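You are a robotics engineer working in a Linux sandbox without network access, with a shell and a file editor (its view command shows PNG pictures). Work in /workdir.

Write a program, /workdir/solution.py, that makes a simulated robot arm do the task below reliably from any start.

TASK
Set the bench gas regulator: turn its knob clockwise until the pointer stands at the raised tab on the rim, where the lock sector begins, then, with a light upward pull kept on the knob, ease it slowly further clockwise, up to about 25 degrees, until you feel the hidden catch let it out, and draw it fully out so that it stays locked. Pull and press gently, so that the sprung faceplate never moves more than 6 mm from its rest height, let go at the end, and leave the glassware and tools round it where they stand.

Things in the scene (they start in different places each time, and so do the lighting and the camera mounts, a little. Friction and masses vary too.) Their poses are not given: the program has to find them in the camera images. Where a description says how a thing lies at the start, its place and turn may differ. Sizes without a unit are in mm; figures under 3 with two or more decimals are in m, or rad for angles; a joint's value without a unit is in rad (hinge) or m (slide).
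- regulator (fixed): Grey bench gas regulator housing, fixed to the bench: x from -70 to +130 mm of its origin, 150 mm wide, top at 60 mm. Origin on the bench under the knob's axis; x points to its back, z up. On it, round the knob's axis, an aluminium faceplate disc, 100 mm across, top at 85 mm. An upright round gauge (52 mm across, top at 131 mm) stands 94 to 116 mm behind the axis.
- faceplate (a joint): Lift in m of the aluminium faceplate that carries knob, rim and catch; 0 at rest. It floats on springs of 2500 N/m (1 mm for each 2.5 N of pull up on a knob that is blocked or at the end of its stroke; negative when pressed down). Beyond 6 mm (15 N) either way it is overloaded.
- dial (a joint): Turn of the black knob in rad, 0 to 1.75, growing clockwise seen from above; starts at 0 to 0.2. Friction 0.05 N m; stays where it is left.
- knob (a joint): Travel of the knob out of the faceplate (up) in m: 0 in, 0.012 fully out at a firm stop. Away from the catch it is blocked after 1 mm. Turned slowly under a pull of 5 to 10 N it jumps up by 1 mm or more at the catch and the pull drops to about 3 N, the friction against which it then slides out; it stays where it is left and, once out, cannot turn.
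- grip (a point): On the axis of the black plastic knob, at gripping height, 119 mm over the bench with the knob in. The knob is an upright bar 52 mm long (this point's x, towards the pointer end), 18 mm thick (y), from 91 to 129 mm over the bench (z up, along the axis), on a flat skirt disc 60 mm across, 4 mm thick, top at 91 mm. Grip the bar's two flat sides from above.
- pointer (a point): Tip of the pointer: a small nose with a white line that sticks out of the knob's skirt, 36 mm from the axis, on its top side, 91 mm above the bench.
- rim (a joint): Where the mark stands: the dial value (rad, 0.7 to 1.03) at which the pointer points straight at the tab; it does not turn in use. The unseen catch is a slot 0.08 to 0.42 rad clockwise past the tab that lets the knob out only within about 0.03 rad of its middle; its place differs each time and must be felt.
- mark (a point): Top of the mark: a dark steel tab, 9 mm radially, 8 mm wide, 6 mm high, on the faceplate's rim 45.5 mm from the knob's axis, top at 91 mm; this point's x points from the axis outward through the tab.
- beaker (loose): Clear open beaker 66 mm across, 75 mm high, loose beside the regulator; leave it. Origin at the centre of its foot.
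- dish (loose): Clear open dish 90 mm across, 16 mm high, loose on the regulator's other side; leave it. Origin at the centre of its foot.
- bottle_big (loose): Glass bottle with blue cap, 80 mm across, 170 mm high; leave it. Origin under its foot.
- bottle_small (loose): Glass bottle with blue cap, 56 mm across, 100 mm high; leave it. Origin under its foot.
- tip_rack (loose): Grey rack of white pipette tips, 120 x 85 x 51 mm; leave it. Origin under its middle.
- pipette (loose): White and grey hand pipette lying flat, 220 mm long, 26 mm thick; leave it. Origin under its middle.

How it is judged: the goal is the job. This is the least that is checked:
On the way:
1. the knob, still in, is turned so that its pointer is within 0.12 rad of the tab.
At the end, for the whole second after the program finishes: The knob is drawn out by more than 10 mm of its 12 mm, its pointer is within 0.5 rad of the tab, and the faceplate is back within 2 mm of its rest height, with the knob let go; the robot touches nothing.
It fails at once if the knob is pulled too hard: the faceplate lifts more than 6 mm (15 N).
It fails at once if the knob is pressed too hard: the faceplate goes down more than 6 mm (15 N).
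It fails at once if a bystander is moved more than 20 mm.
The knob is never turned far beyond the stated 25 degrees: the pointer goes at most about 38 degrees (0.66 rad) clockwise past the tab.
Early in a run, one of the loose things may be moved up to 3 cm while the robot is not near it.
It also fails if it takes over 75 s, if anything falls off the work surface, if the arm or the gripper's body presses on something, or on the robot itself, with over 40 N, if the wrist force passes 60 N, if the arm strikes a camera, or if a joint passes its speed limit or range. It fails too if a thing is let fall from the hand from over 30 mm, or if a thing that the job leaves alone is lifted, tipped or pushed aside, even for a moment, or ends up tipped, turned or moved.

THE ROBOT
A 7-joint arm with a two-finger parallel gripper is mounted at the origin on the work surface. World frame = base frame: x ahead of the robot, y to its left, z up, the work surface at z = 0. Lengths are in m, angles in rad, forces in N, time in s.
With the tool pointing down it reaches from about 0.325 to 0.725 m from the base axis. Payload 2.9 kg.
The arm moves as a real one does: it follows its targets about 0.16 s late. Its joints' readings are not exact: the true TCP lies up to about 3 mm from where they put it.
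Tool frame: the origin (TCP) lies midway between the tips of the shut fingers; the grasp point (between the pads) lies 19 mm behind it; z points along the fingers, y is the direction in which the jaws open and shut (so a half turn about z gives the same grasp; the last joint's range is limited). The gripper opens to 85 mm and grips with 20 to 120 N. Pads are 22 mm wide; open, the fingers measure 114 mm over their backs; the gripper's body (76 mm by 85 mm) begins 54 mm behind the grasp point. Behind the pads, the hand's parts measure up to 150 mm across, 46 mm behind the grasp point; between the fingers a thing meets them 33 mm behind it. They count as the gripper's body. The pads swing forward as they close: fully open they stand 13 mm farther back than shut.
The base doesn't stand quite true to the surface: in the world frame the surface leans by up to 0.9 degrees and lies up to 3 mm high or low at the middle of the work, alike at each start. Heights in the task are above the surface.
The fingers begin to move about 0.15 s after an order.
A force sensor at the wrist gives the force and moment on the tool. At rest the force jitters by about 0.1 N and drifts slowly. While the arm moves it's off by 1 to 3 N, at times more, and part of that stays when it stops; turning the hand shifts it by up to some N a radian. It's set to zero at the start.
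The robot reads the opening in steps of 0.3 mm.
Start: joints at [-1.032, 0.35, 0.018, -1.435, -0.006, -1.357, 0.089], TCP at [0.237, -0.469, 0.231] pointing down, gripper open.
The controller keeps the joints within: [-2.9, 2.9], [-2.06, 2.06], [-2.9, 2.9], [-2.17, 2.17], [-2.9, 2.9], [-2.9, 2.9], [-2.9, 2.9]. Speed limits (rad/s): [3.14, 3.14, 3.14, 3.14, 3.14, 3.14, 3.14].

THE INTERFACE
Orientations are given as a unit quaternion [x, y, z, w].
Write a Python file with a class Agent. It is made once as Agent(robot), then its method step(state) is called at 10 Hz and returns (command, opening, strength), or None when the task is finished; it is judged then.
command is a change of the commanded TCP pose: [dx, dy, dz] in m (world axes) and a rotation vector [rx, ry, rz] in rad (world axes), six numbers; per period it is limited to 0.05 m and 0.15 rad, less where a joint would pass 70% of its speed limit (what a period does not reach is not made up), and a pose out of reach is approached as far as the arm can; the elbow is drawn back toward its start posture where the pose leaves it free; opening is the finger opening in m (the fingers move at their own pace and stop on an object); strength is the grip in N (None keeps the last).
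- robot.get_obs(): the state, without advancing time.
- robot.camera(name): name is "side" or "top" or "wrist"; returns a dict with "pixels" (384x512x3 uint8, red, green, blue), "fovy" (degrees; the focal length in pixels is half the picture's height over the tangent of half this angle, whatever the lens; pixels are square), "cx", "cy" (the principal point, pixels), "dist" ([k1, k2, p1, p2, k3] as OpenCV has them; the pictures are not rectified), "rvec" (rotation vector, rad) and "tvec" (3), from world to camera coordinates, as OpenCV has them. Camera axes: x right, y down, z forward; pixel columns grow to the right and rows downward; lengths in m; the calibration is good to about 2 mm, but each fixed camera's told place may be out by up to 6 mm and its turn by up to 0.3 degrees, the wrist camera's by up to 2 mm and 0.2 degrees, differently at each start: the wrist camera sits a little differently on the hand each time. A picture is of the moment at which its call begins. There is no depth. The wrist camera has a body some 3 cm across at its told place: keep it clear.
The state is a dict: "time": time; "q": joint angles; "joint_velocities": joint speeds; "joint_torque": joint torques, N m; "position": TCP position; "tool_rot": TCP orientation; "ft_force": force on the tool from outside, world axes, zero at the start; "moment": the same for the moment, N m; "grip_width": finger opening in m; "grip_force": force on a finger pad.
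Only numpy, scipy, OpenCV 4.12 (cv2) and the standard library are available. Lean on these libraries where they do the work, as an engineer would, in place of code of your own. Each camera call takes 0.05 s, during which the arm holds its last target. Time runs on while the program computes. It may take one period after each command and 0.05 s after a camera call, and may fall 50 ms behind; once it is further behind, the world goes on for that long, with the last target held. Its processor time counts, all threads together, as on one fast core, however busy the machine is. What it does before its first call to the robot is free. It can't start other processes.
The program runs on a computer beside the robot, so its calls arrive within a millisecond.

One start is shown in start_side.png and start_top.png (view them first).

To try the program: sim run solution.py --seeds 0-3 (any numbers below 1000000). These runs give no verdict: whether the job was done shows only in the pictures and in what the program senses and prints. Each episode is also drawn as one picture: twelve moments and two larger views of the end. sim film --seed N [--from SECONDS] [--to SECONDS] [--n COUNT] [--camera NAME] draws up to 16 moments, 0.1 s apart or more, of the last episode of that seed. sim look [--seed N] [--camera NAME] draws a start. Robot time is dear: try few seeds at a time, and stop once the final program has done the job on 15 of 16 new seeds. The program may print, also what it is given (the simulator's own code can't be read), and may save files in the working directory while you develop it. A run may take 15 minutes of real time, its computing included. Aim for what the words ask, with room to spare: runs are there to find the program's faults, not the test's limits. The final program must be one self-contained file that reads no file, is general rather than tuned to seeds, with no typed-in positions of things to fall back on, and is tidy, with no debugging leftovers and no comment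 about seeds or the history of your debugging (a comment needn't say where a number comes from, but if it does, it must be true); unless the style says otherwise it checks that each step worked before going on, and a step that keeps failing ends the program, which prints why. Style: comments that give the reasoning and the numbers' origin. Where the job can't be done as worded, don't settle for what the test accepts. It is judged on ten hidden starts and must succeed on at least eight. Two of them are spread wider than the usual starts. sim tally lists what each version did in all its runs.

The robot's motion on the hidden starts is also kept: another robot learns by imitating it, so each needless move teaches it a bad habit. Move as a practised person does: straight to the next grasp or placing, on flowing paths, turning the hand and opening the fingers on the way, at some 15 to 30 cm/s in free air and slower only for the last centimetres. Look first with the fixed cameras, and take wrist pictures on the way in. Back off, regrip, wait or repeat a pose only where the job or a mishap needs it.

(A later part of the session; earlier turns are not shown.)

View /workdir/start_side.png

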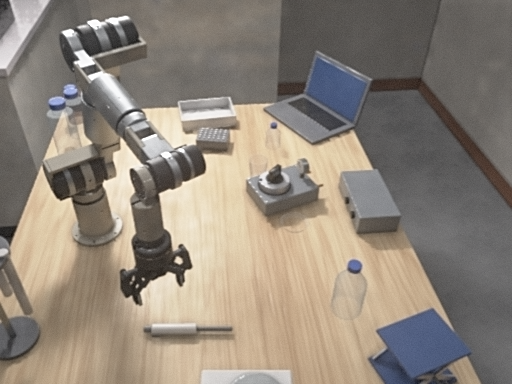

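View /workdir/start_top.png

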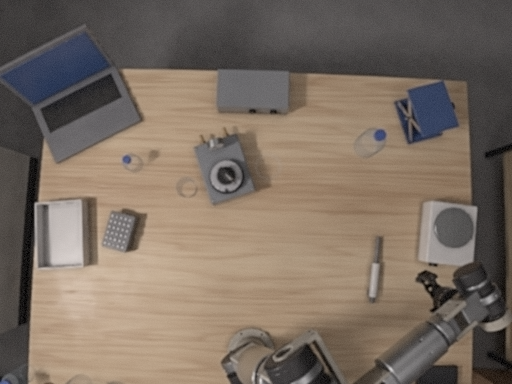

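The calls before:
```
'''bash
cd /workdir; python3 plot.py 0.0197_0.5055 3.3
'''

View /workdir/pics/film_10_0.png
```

```text
 3.30 approach    tgt [ 1.6  0.9  0.4] pos [-0.1 -1.4 13.1] past -0.724 -0.704 F [-0.2  0.7 -0.2] M 0.01 0.00 0.00 w 45.1 g 0 tq246 [-16.1   6.6   1.0]
 3.40 approach    tgt [ 1.8  0.4 -2.8] pos [-0.1 -0.5  7.8] past -0.724 -0.705 F [-0.0  0.5  0.2] M 0.01 0.02 0.00 w 45.1 g 0 tq246 [-16.3   6.5   1.0]
 3.50 approach    tgt [ 1.9 -0.3 -3.4] pos [-0.0  0.1  3.4] past -0.724 -0.705 F [-0.0  0.8 -0.3] M 0.02 0.03 0.01 w 45.1 g 0 tq246 [-16.4   6.5   1.0]
 3.60 grip        tgt [ 1.9 -0.3 -3.4] pos [ 0.0  0.0  0.0] past -0.724 -0.704 F [ 0.2  0.8 -0.6] M 0.01 0.01 0.02 w 45.1 g 0 tq246 [-16.8   6.5   1.0]
 3.70 grip        tgt [ 1.9 -0.3 -3.4] pos [-0.2 -0.4 -2.0] past -0.724 -0.704 F [ 0.0  0.5 -0.5] M 0.00 0.02 0.00 w 45.1 g 0 tq246 [-16.7   7.9   1.0]
 3.80 grip        tgt [ 1.9 -0.3 -3.4] pos [-0.9 -0.7 -3.1] past -0.724 -0.704 F [ 0.2  0.8 -0.4] M 0.01 0.02 0.02 w 39.2 g 0 tq246 [-16.5  10.5   1.0]
 3.90 grip        tgt [ 1.9 -0.4 -3.4] pos [-1.4 -1.0 -4.0] past -0.724 -0.706 F [-0.3 -1.8 -0.2] M -0.47 -0.33 0.03 w 24.4 g 2 tq246 [-16.4  14.1   0.8]
 4.00 turn_to_tab tgt [ 2.1 -0.4 -3.4] pos [ 0.5 -3.4 -3.3] past -0.713 -0.708 F [ 5.1 -1.6 -0.4] M -0.50 -0.65 0.05 w 17.2 g 54 tq246 [-16.5  13.4  -0.5]
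 4.10 turn_to_tab tgt [ 2.2 -0.5 -3.4] pos [ 0.5 -3.4 -3.3] past -0.684 -0.705 F [ 4.5 -1.4 -0.4] M -0.39 -0.60 0.06 w 17.2 g 54 tq246 [-16.3  13.7  -0.5]
 4.20 turn_to_tab tgt [ 2.3 -0.6 -3.3] pos [ 0.6 -3.4 -3.3] past -0.638 -0.697 F [ 4.0 -2.3 -0.2] M -0.54 -0.50 0.06 w 17.2 g 54 tq246 [-16.4  14.0  -0.9]
 4.30 turn_to_tab tgt [ 2.4 -0.7 -3.3] pos [ 0.6 -3.3 -3.4] past -0.580 -0.673 F [ 3.1 -3.1 -0.2] M -0.79 -0.34 0.07 w 17.2 g 54 tq246 [-16.6  14.7  -1.4]
 4.40 turn_to_tab tgt [ 2.5 -0.8 -3.3] pos [ 0.6 -3.2 -3.3] past -0.513 -0.635 F [ 2.7 -3.3  0.0] M -0.86 -0.27 0.04 w 17.2 g 54 tq246 [-16.7  14.7  -1.3]
 4.50 turn_to_tab tgt [ 2.5 -0.9 -3.2] pos [ 0.6 -3.2 -3.3] past -0.439 -0.585 F [ 2.9 -3.2  0.2] M -0.82 -0.24 0.06 w 17.2 g 54 tq246 [-16.7  14.9  -1.2]
 4.60 turn_to_tab tgt [ 2.6 -1.1 -3.2] pos [ 0.5 -3.2 -3.3] past -0.362 -0.525 F [ 2.8 -3.3  0.3] M -0.77 -0.20 0.06 w 17.2 g 54 tq246 [-16.8  15.0  -1.2]
 4.70 turn_to_tab tgt [ 2.7 -1.2 -3.1] pos [ 0.5 -3.1 -3.3] past -0.285 -0.456 F [ 2.5 -3.3 -0.5] M -0.73 -0.17 0.06 w 17.2 g 54 tq246 [-16.9  15.1  -1.2]
 4.80 turn_to_tab tgt [ 2.8 -1.3 -3.1] pos [ 0.5 -3.0 -3.3] past -0.211 -0.383 F [ 2.2 -2.5  0.3] M -0.69 -0.14 0.06 w 17.2 g 54 tq246 [-17.0  15.2  -1.1]
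 4.90 turn_to_tab tgt [ 2.8 -1.4 -3.0] pos [ 0.4 -3.0 -3.3] past -0.143 -0.308 F [ 1.8 -2.4  0.1] M -0.64 -0.10 0.05 w 17.2 g 54 tq246 [-17.1  15.2  -1.1]
 5.00 turn_to_tab tgt [ 2.8 -1.5 -3.0] pos [ 0.4 -2.8 -3.3] past -0.085 -0.234 F [ 1.4 -2.6  0.3] M -0.60 -0.06 0.08 w 17.2 g 54 tq246 [-17.2  15.3  -1.0]
 5.10 turn_to_tab tgt [ 2.9 -1.5 -2.9] pos [ 0.4 -2.7 -3.3] past -0.040 -0.165 F [ 1.7 -1.7 -0.0] M -0.56 -0.07 0.06 w 17.2 g 54 tq246 [-17.3  15.4  -1.0]
 5.20 turn_to_tab tgt [ 2.9 -1.6 -2.9] pos [ 0.4 -2.7 -3.3] past -0.011 -0.103 F [ 1.4 -1.7  0.1] M -0.52 -0.03 0.06 w 17.2 g 54 tq246 [-17.3  15.4  -1.0]
 5.30 turn_to_tab tgt [ 3.0 -1.7 -2.8] pos [ 0.4 -2.6 -3.3] past 0.000 -0.053 F [ 1.3 -1.9  0.1] M -0.48 -0.02 0.06 w 17.2 g 54 tq246 [-17.4  15.5  -1.0]
 5.40 draw_out    tgt [ 3.0 -1.8 -2.2] pos [ 0.4 -2.6 -3.2] past 0.000 -0.017 F [ 1.3 -2.0 -0.3] M -0.48 -0.03 0.05 w 17.2 g 54 tq246 [-17.5  15.6  -1.0]
 5.50 draw_out    tgt [ 3.0 -1.9 -1.6] pos [ 0.4 -2.5 -3.0] past 0.000 0.005 F [ 1.1 -2.2 -0.8] M -0.54 0.02 0.04 w 17.2 g 54 tq246 [-17.9  16.0  -0.9]
 5.60 draw_out    tgt [ 3.0 -1.9 -1.1] pos [ 0.4 -2.5 -2.6] past 0.000 0.014 F [ 0.9 -1.9 -1.9] M -0.59 0.03 0.05 w 17.2 g 54 tq246 [-18.5  16.4  -0.9]
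 5.70 draw_out    tgt [ 3.1 -2.0 -0.7] pos [ 0.4 -2.5 -2.2] past 0.000 0.018 F [ 0.8 -2.2 -2.8] M -0.61 0.04 0.07 w 17.2 g 54 tq246 [-20.2  16.8  -0.9]
 5.80 draw_out    tgt [ 3.1 -2.1 -0.4] pos [ 0.5 -2.5 -1.9] past 0.000 0.019 F [ 0.9 -2.3 -3.4] M -0.62 0.03 0.05 w 17.2 g 53 tq246 [-22.1  17.1  -0.9]
 5.90 draw_out    tgt [ 3.1 -2.2 -0.0] pos [ 0.5 -2.5 -1.6] past 0.000 0.020 F [ 0.7 -2.2 -4.0] M -0.61 0.02 0.06 w 17.2 g 53 tq246 [-24.3  17.3  -0.9]
 6.00 draw_out    tgt [ 3.1 -2.3  0.3] pos [ 0.5 -2.4 -1.3] past 0.000 0.020 F [ 0.4 -2.4 -3.9] M -0.61 0.02 0.05 w 17.2 g 53 tq246 [-26.8  17.3  -0.9]
 6.10 draw_out    tgt [ 3.1 -2.4  0.6] pos [ 0.5 -2.4 -1.1] past 0.000 0.020 F [ 0.6 -2.0 -3.8] M -0.60 0.02 0.05 w 17.2 g 53 tq246 [-29.5  17.3  -0.9]
 6.20 draw_out    tgt [ 3.1 -2.5  1.0] pos [ 0.5 -2.5 -0.8] past 0.000 0.020 F [ 0.5 -2.0 -3.9] M -0.60 0.01 0.05 w 17.2 g 53 tq246 [-32.6  17.3  -0.9]
 6.30 draw_out    tgt [ 3.2 -2.6  1.3] pos [ 0.5 -2.4 -0.6] past 0.000 0.020 F [ 0.6 -2.1 -4.0] M -0.59 0.01 0.05 w 17.2 g 53 tq246 [-35.9  17.3  -0.9]
 6.40 draw_out    tgt [ 3.2 -2.6  1.6] pos [ 0.5 -2.5 -0.5] past 0.000 0.020 F [ 0.4 -2.1 -4.1] M -0.60 0.02 0.04 w 17.2 g 53 tq246 [-39.5  17.4  -0.9]
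 6.50 draw_out    tgt [ 3.2 -2.7  1.9] pos [ 0.6 -2.5 -0.4] past 0.000 0.020 F [ 0.4 -2.2 -4.5] M -0.59 0.03 0.05 w 17.2 g 53 tq246 [-42.0  17.5  -0.9]
 6.60 draw_out    tgt [ 3.2 -2.8  2.0] pos [ 0.6 -2.5  0.2] past 0.000 0.021 F [ 0.6 -2.1 -5.9] M -0.66 0.03 0.06 w 17.2 g 53 tq246 [-42.4  18.1  -0.9]
 6.70 draw_out    tgt [ 3.2 -2.9  2.1] pos [ 0.5 -2.5  0.8] past 0.000 0.021 F [ 0.4 -2.6 -6.9] M -0.69 0.01 0.06 w 17.2 g 53 tq246 [-43.1  18.5  -0.9]
 6.80 draw_out    tgt [ 3.2 -3.0  2.1] pos [ 0.5 -2.5  1.2] past 0.010 0.021 F [ 0.4 -2.4 -8.1] M -0.74 0.05 0.06 w 17.2 g 53 tq246 [-43.7  19.0  -0.8]
 6.90 draw_out    tgt [ 3.2 -3.1  2.1] pos [ 0.5 -2.5  1.5] past 0.020 0.022 F [ 0.4 -2.5 -8.6] M -0.76 0.08 0.07 w 17.2 g 53 tq246 [-44.1  19.3  -0.8]
 7.00 draw_out    tgt [ 3.2 -3.2  2.0] pos [ 0.5 -2.5  1.7] past 0.030 0.028 F [ 0.2 -2.6 -8.9] M -0.79 0.13 0.08 w 17.2 g 53 tq246 [-44.3  19.7  -0.7]
 7.10 draw_out    tgt [ 3.2 -3.3  1.9] pos [ 0.5 -2.5  1.9] past 0.040 0.037 F [-0.2 -2.9 -9.4] M -0.84 0.20 0.07 w 17.2 g 52 tq246 [-43.6  20.0  -0.6]
 7.20 draw_out    tgt [ 3.2 -3.4  1.7] pos [ 0.5 -2.5  2.1] past 0.050 0.046 F [-0.9 -2.5 -9.9] M -0.72 0.31 0.09 w 17.2 g 52 tq246 [-42.5  20.4  -0.5]
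 7.30 draw_out    tgt [ 3.1 -3.5  1.5] pos [ 0.6 -2.4  2.2] past 0.060 0.055 F [ -1.4  -3.0 -10.3] M -0.78 0.42 0.09 w 17.2 g 52 tq246 [-41.0  20.9  -0.3]
 7.40 draw_out    tgt [ 3.1 -3.6  1.3] pos [ 0.6 -2.4  2.3] past 0.070 0.064 F [ -1.8  -2.9 -10.4] M -0.74 0.53 0.07 w 17.2 g 52 tq246 [-38.9  21.3  -0.1]
 7.50 draw_out    tgt [ 3.0 -3.7  1.1] pos [ 0.6 -2.4  2.5] past 0.080 0.073 F [ -2.4  -2.7 -10.5] M -0.73 0.61 0.08 w 17.2 g 52 tq246 [-36.5  21.6   0.3]
 7.60 draw_out    tgt [ 2.9 -3.8  0.9] pos [ 0.6 -2.4  2.6] past 0.090 0.082 F [ -2.7  -2.7 -11.0] M -0.71 0.70 0.08 w 17.2 g 52 tq246 [-33.6  21.9   0.7]
 7.70 draw_out    tgt [ 2.8 -3.9  0.7] pos [ 0.6 -2.3  2.7] past 0.100 0.091 F [ -2.7  -2.4 -11.1] M -0.57 0.75 0.08 w 17.2 g 52 tq246 [-30.3  22.1   1.2]
 7.80 draw_out    tgt [ 2.7 -4.0  0.4] pos [ 0.6 -2.4  2.8] past 0.110 0.102 F [ -2.4  -1.3 -11.0] M -0.41 0.68 0.08 w 17.2 g 52 tq246 [-26.5  22.0   1.8]
 7.90 draw_out    tgt [ 2.6 -4.0  0.1] pos [ 0.6 -2.4  2.9] past 0.120 0.112 F [ -2.6  -0.6 -11.6] M -0.26 0.73 0.09 w 17.2 g 52 tq246 [-22.4  22.0   2.2]
 8.00 draw_out    tgt [ 2.5 -4.0 -0.0] pos [ 0.6 -2.4  2.6] past 0.130 0.122 F [ -3.2   0.3 -10.2] M -0.09 0.90 0.08 w 17.2 g 52 tq246 [-22.4  21.9   2.4]
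 8.10 draw_out    tgt [ 2.4 -4.0 -0.1] pos [ 0.6 -2.5  1.9] past 0.140 0.133 F [-3.9  0.9 -8.7] M 0.06 0.99 0.07 w 17.2 g 52 tq246 [-21.9  21.7   2.6]
 8.20 draw_out    tgt [ 2.3 -4.0 -0.1] pos [ 0.6 -2.4  1.5] past 0.150 0.142 F [-3.9  0.9 -8.0] M 0.00 1.04 0.08 w 17.2 g 53 tq246 [-21.4  21.5   2.7]
 8.30 draw_out    tgt [ 2.2 -4.0 -0.0] pos [ 0.6 -2.4  1.2] past 0.160 0.152 F [-4.4  0.8 -6.9] M 0.05 1.11 0.07 w 17.2 g 53 tq246 [-21.2  21.2   2.8]
 8.40 draw_out    tgt [ 2.0 -4.0  0.1] pos [ 0.6 -2.4  1.0] past 0.170 0.161 F [-4.1  0.6 -6.6] M 0.03 1.09 0.08 w 17.2 g 53 tq246 [-21.0  21.0   2.8]
 8.50 draw_out    tgt [ 1.9 -4.0  0.2] pos [ 0.6 -2.3  0.9] past 0.180 0.171 F [-3.9  0.7 -6.6] M 0.05 1.07 0.07 w 17.2 g 53 tq246 [-20.9  20.8   2.8]
 8.60 draw_out    tgt [ 1.8 -4.0  0.3] pos [ 0.6 -2.3  0.9] past 0.190 0.181 F [-3.9  0.9 -6.7] M 0.04 1.00 0.07 w 17.2 g 53 tq246 [-20.8  20.6   2.6]
 8.70 draw_out    tgt [ 1.7 -4.0  0.4] pos [ 0.5 -2.3  0.9] past 0.200 0.191 F [-3.3  0.7 -6.8] M 0.04 0.91 0.07 w 17.2 g 53 tq246 [-20.8  20.5   2.4]
 8.80 draw_out    tgt [ 1.6 -4.0  0.5] pos [ 0.5 -2.3  1.0] past 0.210 0.201 F [-2.7  0.8 -6.9] M 0.05 0.80 0.08 w 17.2 g 53 tq246 [-20.9  20.4   2.2]
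 8.90 draw_out    tgt [ 1.5 -4.0  0.6] pos [ 0.5 -2.4  1.0] past 0.220 0.212 F [-2.4  1.7 -6.8] M 0.25 0.72 0.08 w 17.2 g 53 tq246 [-20.9  20.3   2.0]
 9.00 draw_out    tgt [ 1.5 -3.9  0.7] pos [ 0.5 -2.4  1.0] past 0.230 0.222 F [-1.8  2.7 -6.9] M 0.46 0.61 0.07 w 17.2 g 53 tq246 [-20.9  20.2   1.6]
 9.10 draw_out    tgt [ 1.4 -3.8  0.8] pos [ 0.5 -2.4  1.0] past 0.240 0.233 F [-1.7  3.6 -7.2] M 0.67 0.65 0.06 w 17.2 g 53 tq246 [-20.9  19.7   1.2]
 9.20 draw_out    tgt [ 1.4 -3.7  0.8] pos [ 0.5 -2.5  1.1] past 0.250 0.244 F [-1.8  4.9 -7.0] M 0.91 0.69 0.10 w 17.2 g 53 tq246 [-20.9  19.8   0.9]
 9.30 draw_out    tgt [ 1.3 -3.6  0.9] pos [ 0.5 -2.5  1.1] past 0.260 0.254 F [-1.8  6.1 -7.2] M 1.09 0.71 0.10 w 17.2 g 53 tq246 [-20.8  19.7   0.6]
 9.40 draw_out    tgt [ 1.2 -3.4  0.9] pos [ 0.5 -2.5  1.2] past 0.270 0.264 F [-2.0  5.8 -7.6] M 1.08 0.72 0.08 w 17.2 g 53 tq246 [-20.7  19.8   0.5]
 9.50 draw_out    tgt [ 1.1 -3.3  1.2] pos [ 0.6 -2.5  1.6] past 0.270 0.275 F [-3.1  5.7 -4.3] M 1.06 1.06 0.03 w 17.2 g 53 tq246 [-20.6  19.2   0.5]
 9.60 draw_out    tgt [ 1.0 -3.1  1.6] pos [ 0.6 -2.5  1.6] past 0.270 0.283 F [-3.4  5.8 -3.6] M 1.05 1.15 0.06 w 17.2 g 53 tq246 [-21.4  19.4   0.4]
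 9.70 draw_out    tgt [ 0.9 -3.0  1.9] pos [ 0.6 -2.4  1.6] past 0.270 0.288 F [-3.3  5.6 -3.6] M 1.03 1.13 0.07 w 17.2 g 53 tq246 [-23.0  19.3   0.2]
 9.80 draw_out    tgt [ 0.8 -2.8  2.3] pos [ 0.6 -2.4  1.6] past 0.270 0.290 F [-3.5  5.5 -3.5] M 1.02 1.12 0.05 w 17.2 g 53 tq246 [-24.9  19.0  -0.0]
 9.90 draw_out    tgt [ 0.7 -2.7  2.6] pos [ 0.6 -2.4  1.7] past 0.270 0.292 F [-2.5  5.7 -3.8] M 1.06 0.89 0.07 w 17.2 g 53 tq246 [-26.9  18.9  -0.1]
10.00 draw_out    tgt [ 0.7 -2.5  2.9] pos [ 0.5 -2.5  1.7] past 0.270 0.293 F [-2.0  5.7 -4.0] M 1.08 0.79 0.06 w 17.2 g 53 tq246 [-28.8  18.7  -0.2]
10.10 draw_out    tgt [ 0.6 -2.4  3.3] pos [ 0.5 -2.4  1.7] past 0.270 0.294 F [-1.5  5.8 -4.0] M 1.09 0.67 0.06 w 17.2 g 53 tq246 [-30.6  18.6  -0.4]
10.20 draw_out    tgt [ 0.6 -2.2  3.6] pos [ 0.5 -2.4  1.7] past 0.270 0.294 F [-0.8  5.7 -3.8] M 1.11 0.56 0.07 w 17.2 g 53 tq246 [-32.3  18.5  -0.5]
10.30 draw_out    tgt [ 0.6 -2.1  3.9] pos [ 0.4 -2.3  1.7] past 0.270 0.294 F [ 0.2  4.1 -3.9] M 0.73 0.35 0.05 w 17.2 g 53 tq246 [-35.3  18.2  -0.7]
10.40 draw_out    tgt [ 0.6 -2.0  4.3] pos [ 0.4 -2.3  1.7] past 0.270 0.294 F [ 1.0  3.0 -3.9] M 0.49 0.12 0.02 w 17.2 g 53 tq246 [-41.6  17.5  -1.0]
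10.50 draw_out    tgt [ 0.6 -2.0  4.6] pos [ 0.4 -2.2  2.3] past 0.270 0.293 F [ 1.2  2.9 -4.0] M 0.47 0.14 0.02 w 17.2 g 53 tq246 [-41.5  16.9  -1.0]
10.60 draw_out    tgt [ 0.7 -1.9  4.9] pos [ 0.4 -2.3  3.5] past 0.270 0.293 F [ 1.9  2.9 -4.2] M 0.49 0.05 0.01 w 17.2 g 53 tq246 [-41.2  16.4  -1.2]
10.70 draw_out    tgt [ 0.8 -1.8  5.2] pos [ 0.3 -2.2  4.5] past 0.270 0.293 F [ 2.3  2.7 -4.0] M 0.51 -0.12 0.00 w 17.2 g 53 tq246 [-40.9  16.1  -1.4]
10.80 draw_out    tgt [ 0.9 -1.8  5.5] pos [ 0.3 -2.2  5.2] past 0.270 0.293 F [ 3.1  2.8 -4.0] M 0.50 -0.29 0.00 w 17.2 g 53 tq246 [-40.8  15.9  -1.8]
10.90 draw_out    tgt [ 1.0 -1.7  5.9] pos [ 0.2 -2.2  5.7] past 0.270 0.293 F [ 4.3  2.8 -3.9] M 0.49 -0.48 0.00 w 17.2 g 53 tq246 [-40.6  16.0  -2.1]
11.00 draw_out    tgt [ 1.1 -1.7  6.2] pos [ 0.2 -2.2  6.2] past 0.270 0.293 F [ 4.6  2.4 -4.0] M 0.48 -0.57 0.02 w 17.2 g 53 tq246 [-40.8  15.2  -2.3]
11.10 draw_out    tgt [ 1.3 -1.6  6.5] pos [ 0.2 -2.2  6.6] past 0.270 0.293 F [ 4.9  2.6 -4.0] M 0.47 -0.66 0.02 w 17.2 g 53 tq246 [-40.5  15.1  -2.4]
11.20 draw_out    tgt [ 1.4 -1.6  6.8] pos [ 0.2 -2.1  6.9] past 0.270 0.293 F [ 5.0  2.4 -4.0] M 0.45 -0.67 0.02 w 17.2 g 53 tq246 [-40.5  15.1  -2.4]
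11.30 draw_out    tgt [ 1.5 -1.5  7.1] pos [ 0.2 -2.1  7.1] past 0.270 0.293 F [ 4.9  2.3 -4.2] M 0.42 -0.69 0.01 w 17.2 g 53 tq246 [-40.5  15.0  -2.5]
11.40 draw_out    tgt [ 1.7 -1.5  7.4] pos [ 0.2 -2.1  7.4] past 0.270 0.293 F [ 5.1  2.1 -4.1] M 0.40 -0.71 0.01 w 17.2 g 53 tq246 [-40.5  15.0  -2.5]
11.50 draw_out    tgt [ 1.8 -1.4  7.7] pos [ 0.2 -2.1  7.7] past 0.270 0.293 F [ 5.1  2.0 -4.1] M 0.37 -0.74 0.02 w 17.2 g 53 tq246 [-40.5  15.0  -2.5]
11.60 draw_out    tgt [ 2.0 -1.4  8.1] pos [ 0.2 -2.1  8.0] past 0.270 0.293 F [ 5.0  1.9 -4.1] M 0.33 -0.74 0.02 w 17.2 g 53 tq246 [-40.5  15.0  -2.5]
11.70 draw_out    tgt [ 2.1 -1.4  8.4] pos [ 0.2 -2.1  8.2] past 0.270 0.293 F [ 5.0  1.5 -4.2] M 0.31 -0.75 0.01 w 17.2 g 53 tq246 [-40.5  15.0  -2.5]
11.80 draw_out    tgt [ 2.3 -1.4  8.7] pos [ 0.2 -2.0  8.5] past 0.270 0.293 F [ 4.9  1.4 -4.2] M 0.28 -0.73 -0.01 w 17.2 g 53 tq246 [-40.5  15.1  -2.4]
11.90 draw_out    tgt [ 2.4 -1.3  9.0] pos [ 0.3 -2.1  8.7] past 0.270 0.292 F [ 4.7  1.3 -4.1] M 0.23 -0.71 -0.03 w 17.2 g 53 tq246 [-40.5  15.2  -2.4]
12.00 draw_out    tgt [ 2.5 -1.3  9.3] pos [ 0.3 -2.0  9.0] past 0.270 0.292 F [ 4.6  0.8 -4.3] M 0.19 -0.67 -0.05 w 17.2 g 53 tq246 [-40.6  15.3  -2.3]
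12.10 draw_out    tgt [ 2.7 -1.3  9.6] pos [ 0.3 -2.0  9.3] past 0.270 0.291 F [ 4.3  0.9 -4.3] M 0.15 -0.61 -0.05 w 17.2 g 53 tq246 [-40.6  15.5  -2.2]
12.20 draw_out    tgt [ 2.8 -1.3  9.9] pos [ 0.3 -2.0  9.5] past 0.270 0.291 F [ 3.9  0.8 -4.2] M 0.11 -0.55 -0.03 w 17.2 g 53 tq246 [-40.7  15.7  -2.0]
12.30 draw_out    tgt [ 2.9 -1.3 10.2] pos [ 0.4 -2.0  9.8] past 0.270 0.291 F [ 3.4  0.6 -3.9] M 0.07 -0.45 -0.04 w 17.2 g 53 tq246 [-40.7  15.9  -1.9]
12.40 draw_out    tgt [ 3.0 -1.3 10.5] pos [ 0.4 -2.0 10.1] past 0.270 0.290 F [ 3.0  0.2 -3.9] M 0.03 -0.37 -0.05 w 17.2 g 53 tq246 [-40.8  16.2  -1.7]
12.50 draw_out    tgt [ 3.0 -1.3 10.9] pos [ 0.4 -2.0 10.3] past 0.270 0.290 F [ 2.4  0.5 -3.9] M 0.03 -0.26 -0.03 w 17.2 g 53 tq246 [-40.9  16.5  -1.6]
12.60 draw_out    tgt [ 3.1 -1.4 11.2] pos [ 0.5 -2.0 10.6] past 0.270 0.290 F [ 2.1  0.5 -4.3] M 0.02 -0.21 -0.04 w 17.2 g 53 tq246 [-41.2  16.9  -1.4]
12.70 draw_out    tgt [ 3.1 -1.4 11.4] pos [ 0.5 -2.0 10.8] past 0.270 0.290 F [ 1.7  0.6 -4.6] M 0.03 -0.14 -0.04 w 17.2 g 53 tq246 [-41.6  17.2  -1.3]
12.80 draw_out    tgt [ 3.2 -1.4 11.6] pos [ 0.5 -2.0 11.0] past 0.270 0.290 F [ 1.4  0.5 -5.4] M 0.02 -0.07 -0.05 w 17.2 g 53 tq246 [-42.0  17.7  -1.2]
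12.90 draw_out    tgt [ 3.2 -1.4 11.8] pos [ 0.5 -2.0 11.2] past 0.270 0.290 F [ 1.3  0.6 -5.9] M 0.01 -0.01 -0.05 w 17.2 g 53 tq246 [-42.4  18.1  -1.1]
13.00 draw_out    tgt [ 3.2 -1.4 11.9] pos [ 0.6 -2.0 11.5] past 0.270 0.290 F [ 0.8  0.3 -6.4] M -0.00 0.07 -0.03 w 17.2 g 53 tq246 [-42.7  18.5  -0.9]
13.10 draw_out    tgt [ 3.2 -1.4 12.0] pos [ 0.6 -2.0 11.7] past 0.270 0.290 F [ 0.6  0.5 -6.9] M 0.01 0.10 -0.03 w 17.2 g 53 tq246 [-43.1  18.7  -0.9]
13.20 let_go      tgt [ 3.2 -1.4 11.5] pos [ 0.6 -2.0 11.9] past 0.270 0.290 F [ 0.5  0.3 -7.3] M 0.03 0.11 -0.03 w 17.2 g 53 tq246 [-43.3  18.9  -0.8]
13.30 let_go      tgt [ 3.3 -1.4 10.9] pos [ 0.6 -2.0 12.0] past 0.270 0.290 F [ 0.5  0.6 -7.6] M 0.02 0.11 -0.03 w 17.2 g 53 tq246 [-43.4  19.0  -0.6]
13.40 let_go      tgt [ 3.3 -1.4 10.3] pos [ 0.6 -2.0 12.0] past 0.270 0.290 F [ 0.6  0.4 -7.6] M 0.01 0.10 -0.03 w 17.2 g 53 tq246 [-42.6  18.6   0.1]
13.50 let_go      tgt [ 3.3 -1.4  9.8] pos [ 0.6 -2.0 12.0] past 0.270 0.290 F [ 0.5  0.5 -7.6] M 0.02 0.10 -0.02 w 17.2 g 53 tq246 [-41.2  17.8   1.0]
13.60 let_go      tgt [ 3.3 -1.4  9.2] pos [ 0.6 -2.0 11.9] past 0.270 0.290 F [ 0.3  0.4 -7.5] M -0.01 0.21 -0.04 w 17.2 g 53 tq246 [-39.2  16.7   1.2]
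13.70 let_go      tgt [ 3.2 -1.4  8.7] pos [ 0.7 -2.0 11.9] past 0.270 0.291 F [-2.1  0.5 -7.4] M 0.00 0.69 -0.03 w 17.2 g 53 tq246 [-36.6  15.3   2.0]
13.80 let_go      tgt [ 3.1 -1.4  8.1] pos [ 0.9 -2.0 11.8] past 0.270 0.291 F [-4.2  0.3 -7.1] M -0.04 1.22 -0.03 w 17.2 g 53 tq246 [-33.8  13.6   3.0]
13.90 let_go      tgt [ 2.9 -1.5  7.6] pos [ 1.0 -2.0 11.7] past 0.270 0.291 F [-6.2  0.4 -7.0] M -0.07 1.65 -0.01 w 17.2 g 53 tq246 [-31.6  12.0   3.7]
14.00 let_go      tgt [ 2.7 -1.5  7.1] pos [ 1.0 -2.0 11.6] past 0.270 0.291 F [-6.7  0.3 -6.5] M -0.05 1.73 -0.01 w 17.2 g 53 tq246 [-31.1  11.8   3.9]
14.10 let_go      tgt [ 2.5 -1.5  6.7] pos [ 1.0 -2.0 11.2] past 0.270 0.291 F [-6.7  0.5 -5.6] M -0.07 1.71 -0.01 w 17.2 g 53 tq246 [-30.7  11.5   3.9]
14.20 let_go      tgt [ 2.3 -1.5  6.4] pos [ 1.0 -2.0 10.9] past 0.270 0.291 F [-6.3  0.4 -4.9] M -0.08 1.73 -0.00 w 17.2 g 53 tq246 [-30.5  11.2   3.9]
14.30 let_go      tgt [ 2.1 -1.5  6.1] pos [ 0.9 -2.0 10.6] past 0.270 0.291 F [-6.3  0.3 -4.3] M -0.09 1.71 0.01 w 17.2 g 53 tq246 [-30.5  11.0   3.8]
14.40 let_go      tgt [ 1.9 -1.5  5.8] pos [ 0.9 -2.0 10.3] past 0.270 0.291 F [-6.3  0.4 -3.6] M -0.09 1.69 -0.01 w 17.2 g 53 tq246 [-30.5  10.8   3.7]
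14.50 let_go      tgt [ 1.7 -1.5  5.6] pos [ 0.9 -2.1 10.1] past 0.270 0.291 F [-6.4  0.9 -3.3] M 0.02 1.68 -0.01 w 17.2 g 53 tq246 [-30.8  10.5   3.7]
14.60 let_go      tgt [ 1.5 -1.5  5.4] pos [ 0.9 -2.0  9.9] past 0.270 0.291 F [-6.0  0.7 -2.6] M 0.01 1.66 -0.01 w 17.2 g 53 tq246 [-31.1  10.3   3.7]
14.70 let_go      tgt [ 1.5 -1.5  5.4] pos [ 0.8 -2.1  9.6] past 0.270 0.291 F [-5.6  0.7 -2.0] M -0.01 1.62 -0.00 w 17.2 g 53 tq246 [-31.5  10.1   3.6]
14.80 let_go      tgt [ 1.5 -1.5  5.4] pos [ 0.8 -2.0  9.5] past 0.270 0.291 F [-5.7  0.6 -1.7] M -0.03 1.57 -0.02 w 17.2 g 54 tq246 [-31.8   9.9   3.6]
14.90 let_go      tgt [ 1.5 -1.5  5.4] pos [ 4.7 -2.0 10.1] past 0.270 0.290 F [ 1.7  0.1  1.1] M 0.01 -0.08 0.01 w 23.2 g 0 tq246 [-31.2   8.9   0.8]
15.00 let_go      tgt [ 1.5 -1.5  8.9] pos [ 3.8 -2.4 10.0] past 0.270 0.290 F [-1.1 -0.0  0.6] M -0.00 0.13 0.00 w 38.0 g 0 tq246 [-28.3   5.9   0.8]
15.10 let_go      tgt [ 1.5 -1.5 17.9] pos [ 3.2 -2.9  9.4] past 0.270 0.291 F [-0.4 -0.3  0.2] M 0.00 0.06 -0.00 w 44.8 g 0 tq246 [-29.3   6.7  -0.3]
15.20 let_go      tgt [ 1.5 -1.5 30.8] pos [ 2.0 -3.6  9.4] past 0.270 0.292 F [ 0.5 -0.1 -0.5] M -0.00 -0.03 -0.00 w 45.1 g 0 tq246 [-39.4  11.1  -1.0]
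15.30 let_go      tgt [ 1.5 -1.5 45.4] pos [-2.6 -4.6 12.6] past 0.270 0.294 F [-1.9  0.3 -0.8] M -0.03 0.14 0.01 w 45.1 g 0 tq246 [-41.3  17.5  -0.7]
15.40 let_go      tgt [ 1.5 -1.5 60.1] pos [-2.0 -3.8 23.7] past 0.270 0.293 F [ 0.5  0.2 -0.0] M 0.00 -0.01 0.01 w 45.1 g 0 tq246 [-38.8  16.6  -0.9]
15.50 let_go      tgt [ 1.5 -1.5 72.9] pos [-1.0 -2.9 37.8] past 0.270 0.292 F [ 0.6  0.3 -0.2] M 0.01 -0.01 0.01 w 45.1 g 0 tq246 [-37.5  16.4  -1.0]
15.60 let_go      tgt [ 1.5 -1.5 82.0] pos [-0.9 -2.1 51.8] past 0.270 0.291 F [-0.3  0.1 -0.1] M 0.01 0.00 -0.00 w 45.1 g 0 tq246 [-36.9  16.5  -0.9]
15.70 let_go      tgt [ 1.5 -1.5 85.4] pos [-0.7 -1.4 65.0] past 0.270 0.290 F [-0.2 -0.2 -0.4] M 0.00 0.02 0.01 w 45.1 g 0 tq246 [-36.1  16.5  -0.9]
15.80 let_go      tgt [ 1.5 -1.5 85.4] pos [-0.4 -1.4 75.6] past 0.270 0.290 F [ 0.3  0.3 -0.1] M 0.01 0.01 -0.00 w 45.1 g 0 tq246 [-35.2  16.2  -0.9]
15.90 let_go      tgt [ 1.5 -1.5 85.4] pos [-0.3 -1.5 81.9] past 0.270 0.290 F [ 0.0  0.3 -0.2] M 0.02 0.01 0.00 w 45.1 g 0 tq246 [-35.3  16.3  -0.9]
16.00 let_go      tgt [ 1.5 -1.5 85.4] pos [-0.4 -1.6 84.3] past 0.270 0.290 F [ 0.0 -0.0  0.1] M 0.01 0.02 -0.00 w 45.1 g 0 tq246 [-36.1  16.8  -0.9]
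16.10 let_go      tgt [ 1.5 -1.5 85.4] pos [-0.5 -1.6 85.1] past 0.270 0.290 F [-0.1  0.0  0.1] M 0.00 0.00 -0.00 w 45.1 g 0 tq246 [-36.4  16.9  -0.9]
16.20 run         tgt [ 1.5 -1.5 85.4] pos [-0.4 -1.7 85.5] past 0.270 0.290 F [-0.2  0.2  0.0] M 0.02 -0.02 0.01 w 45.1 g 0 tq246 [-36.5  17.0  -0.9]
```

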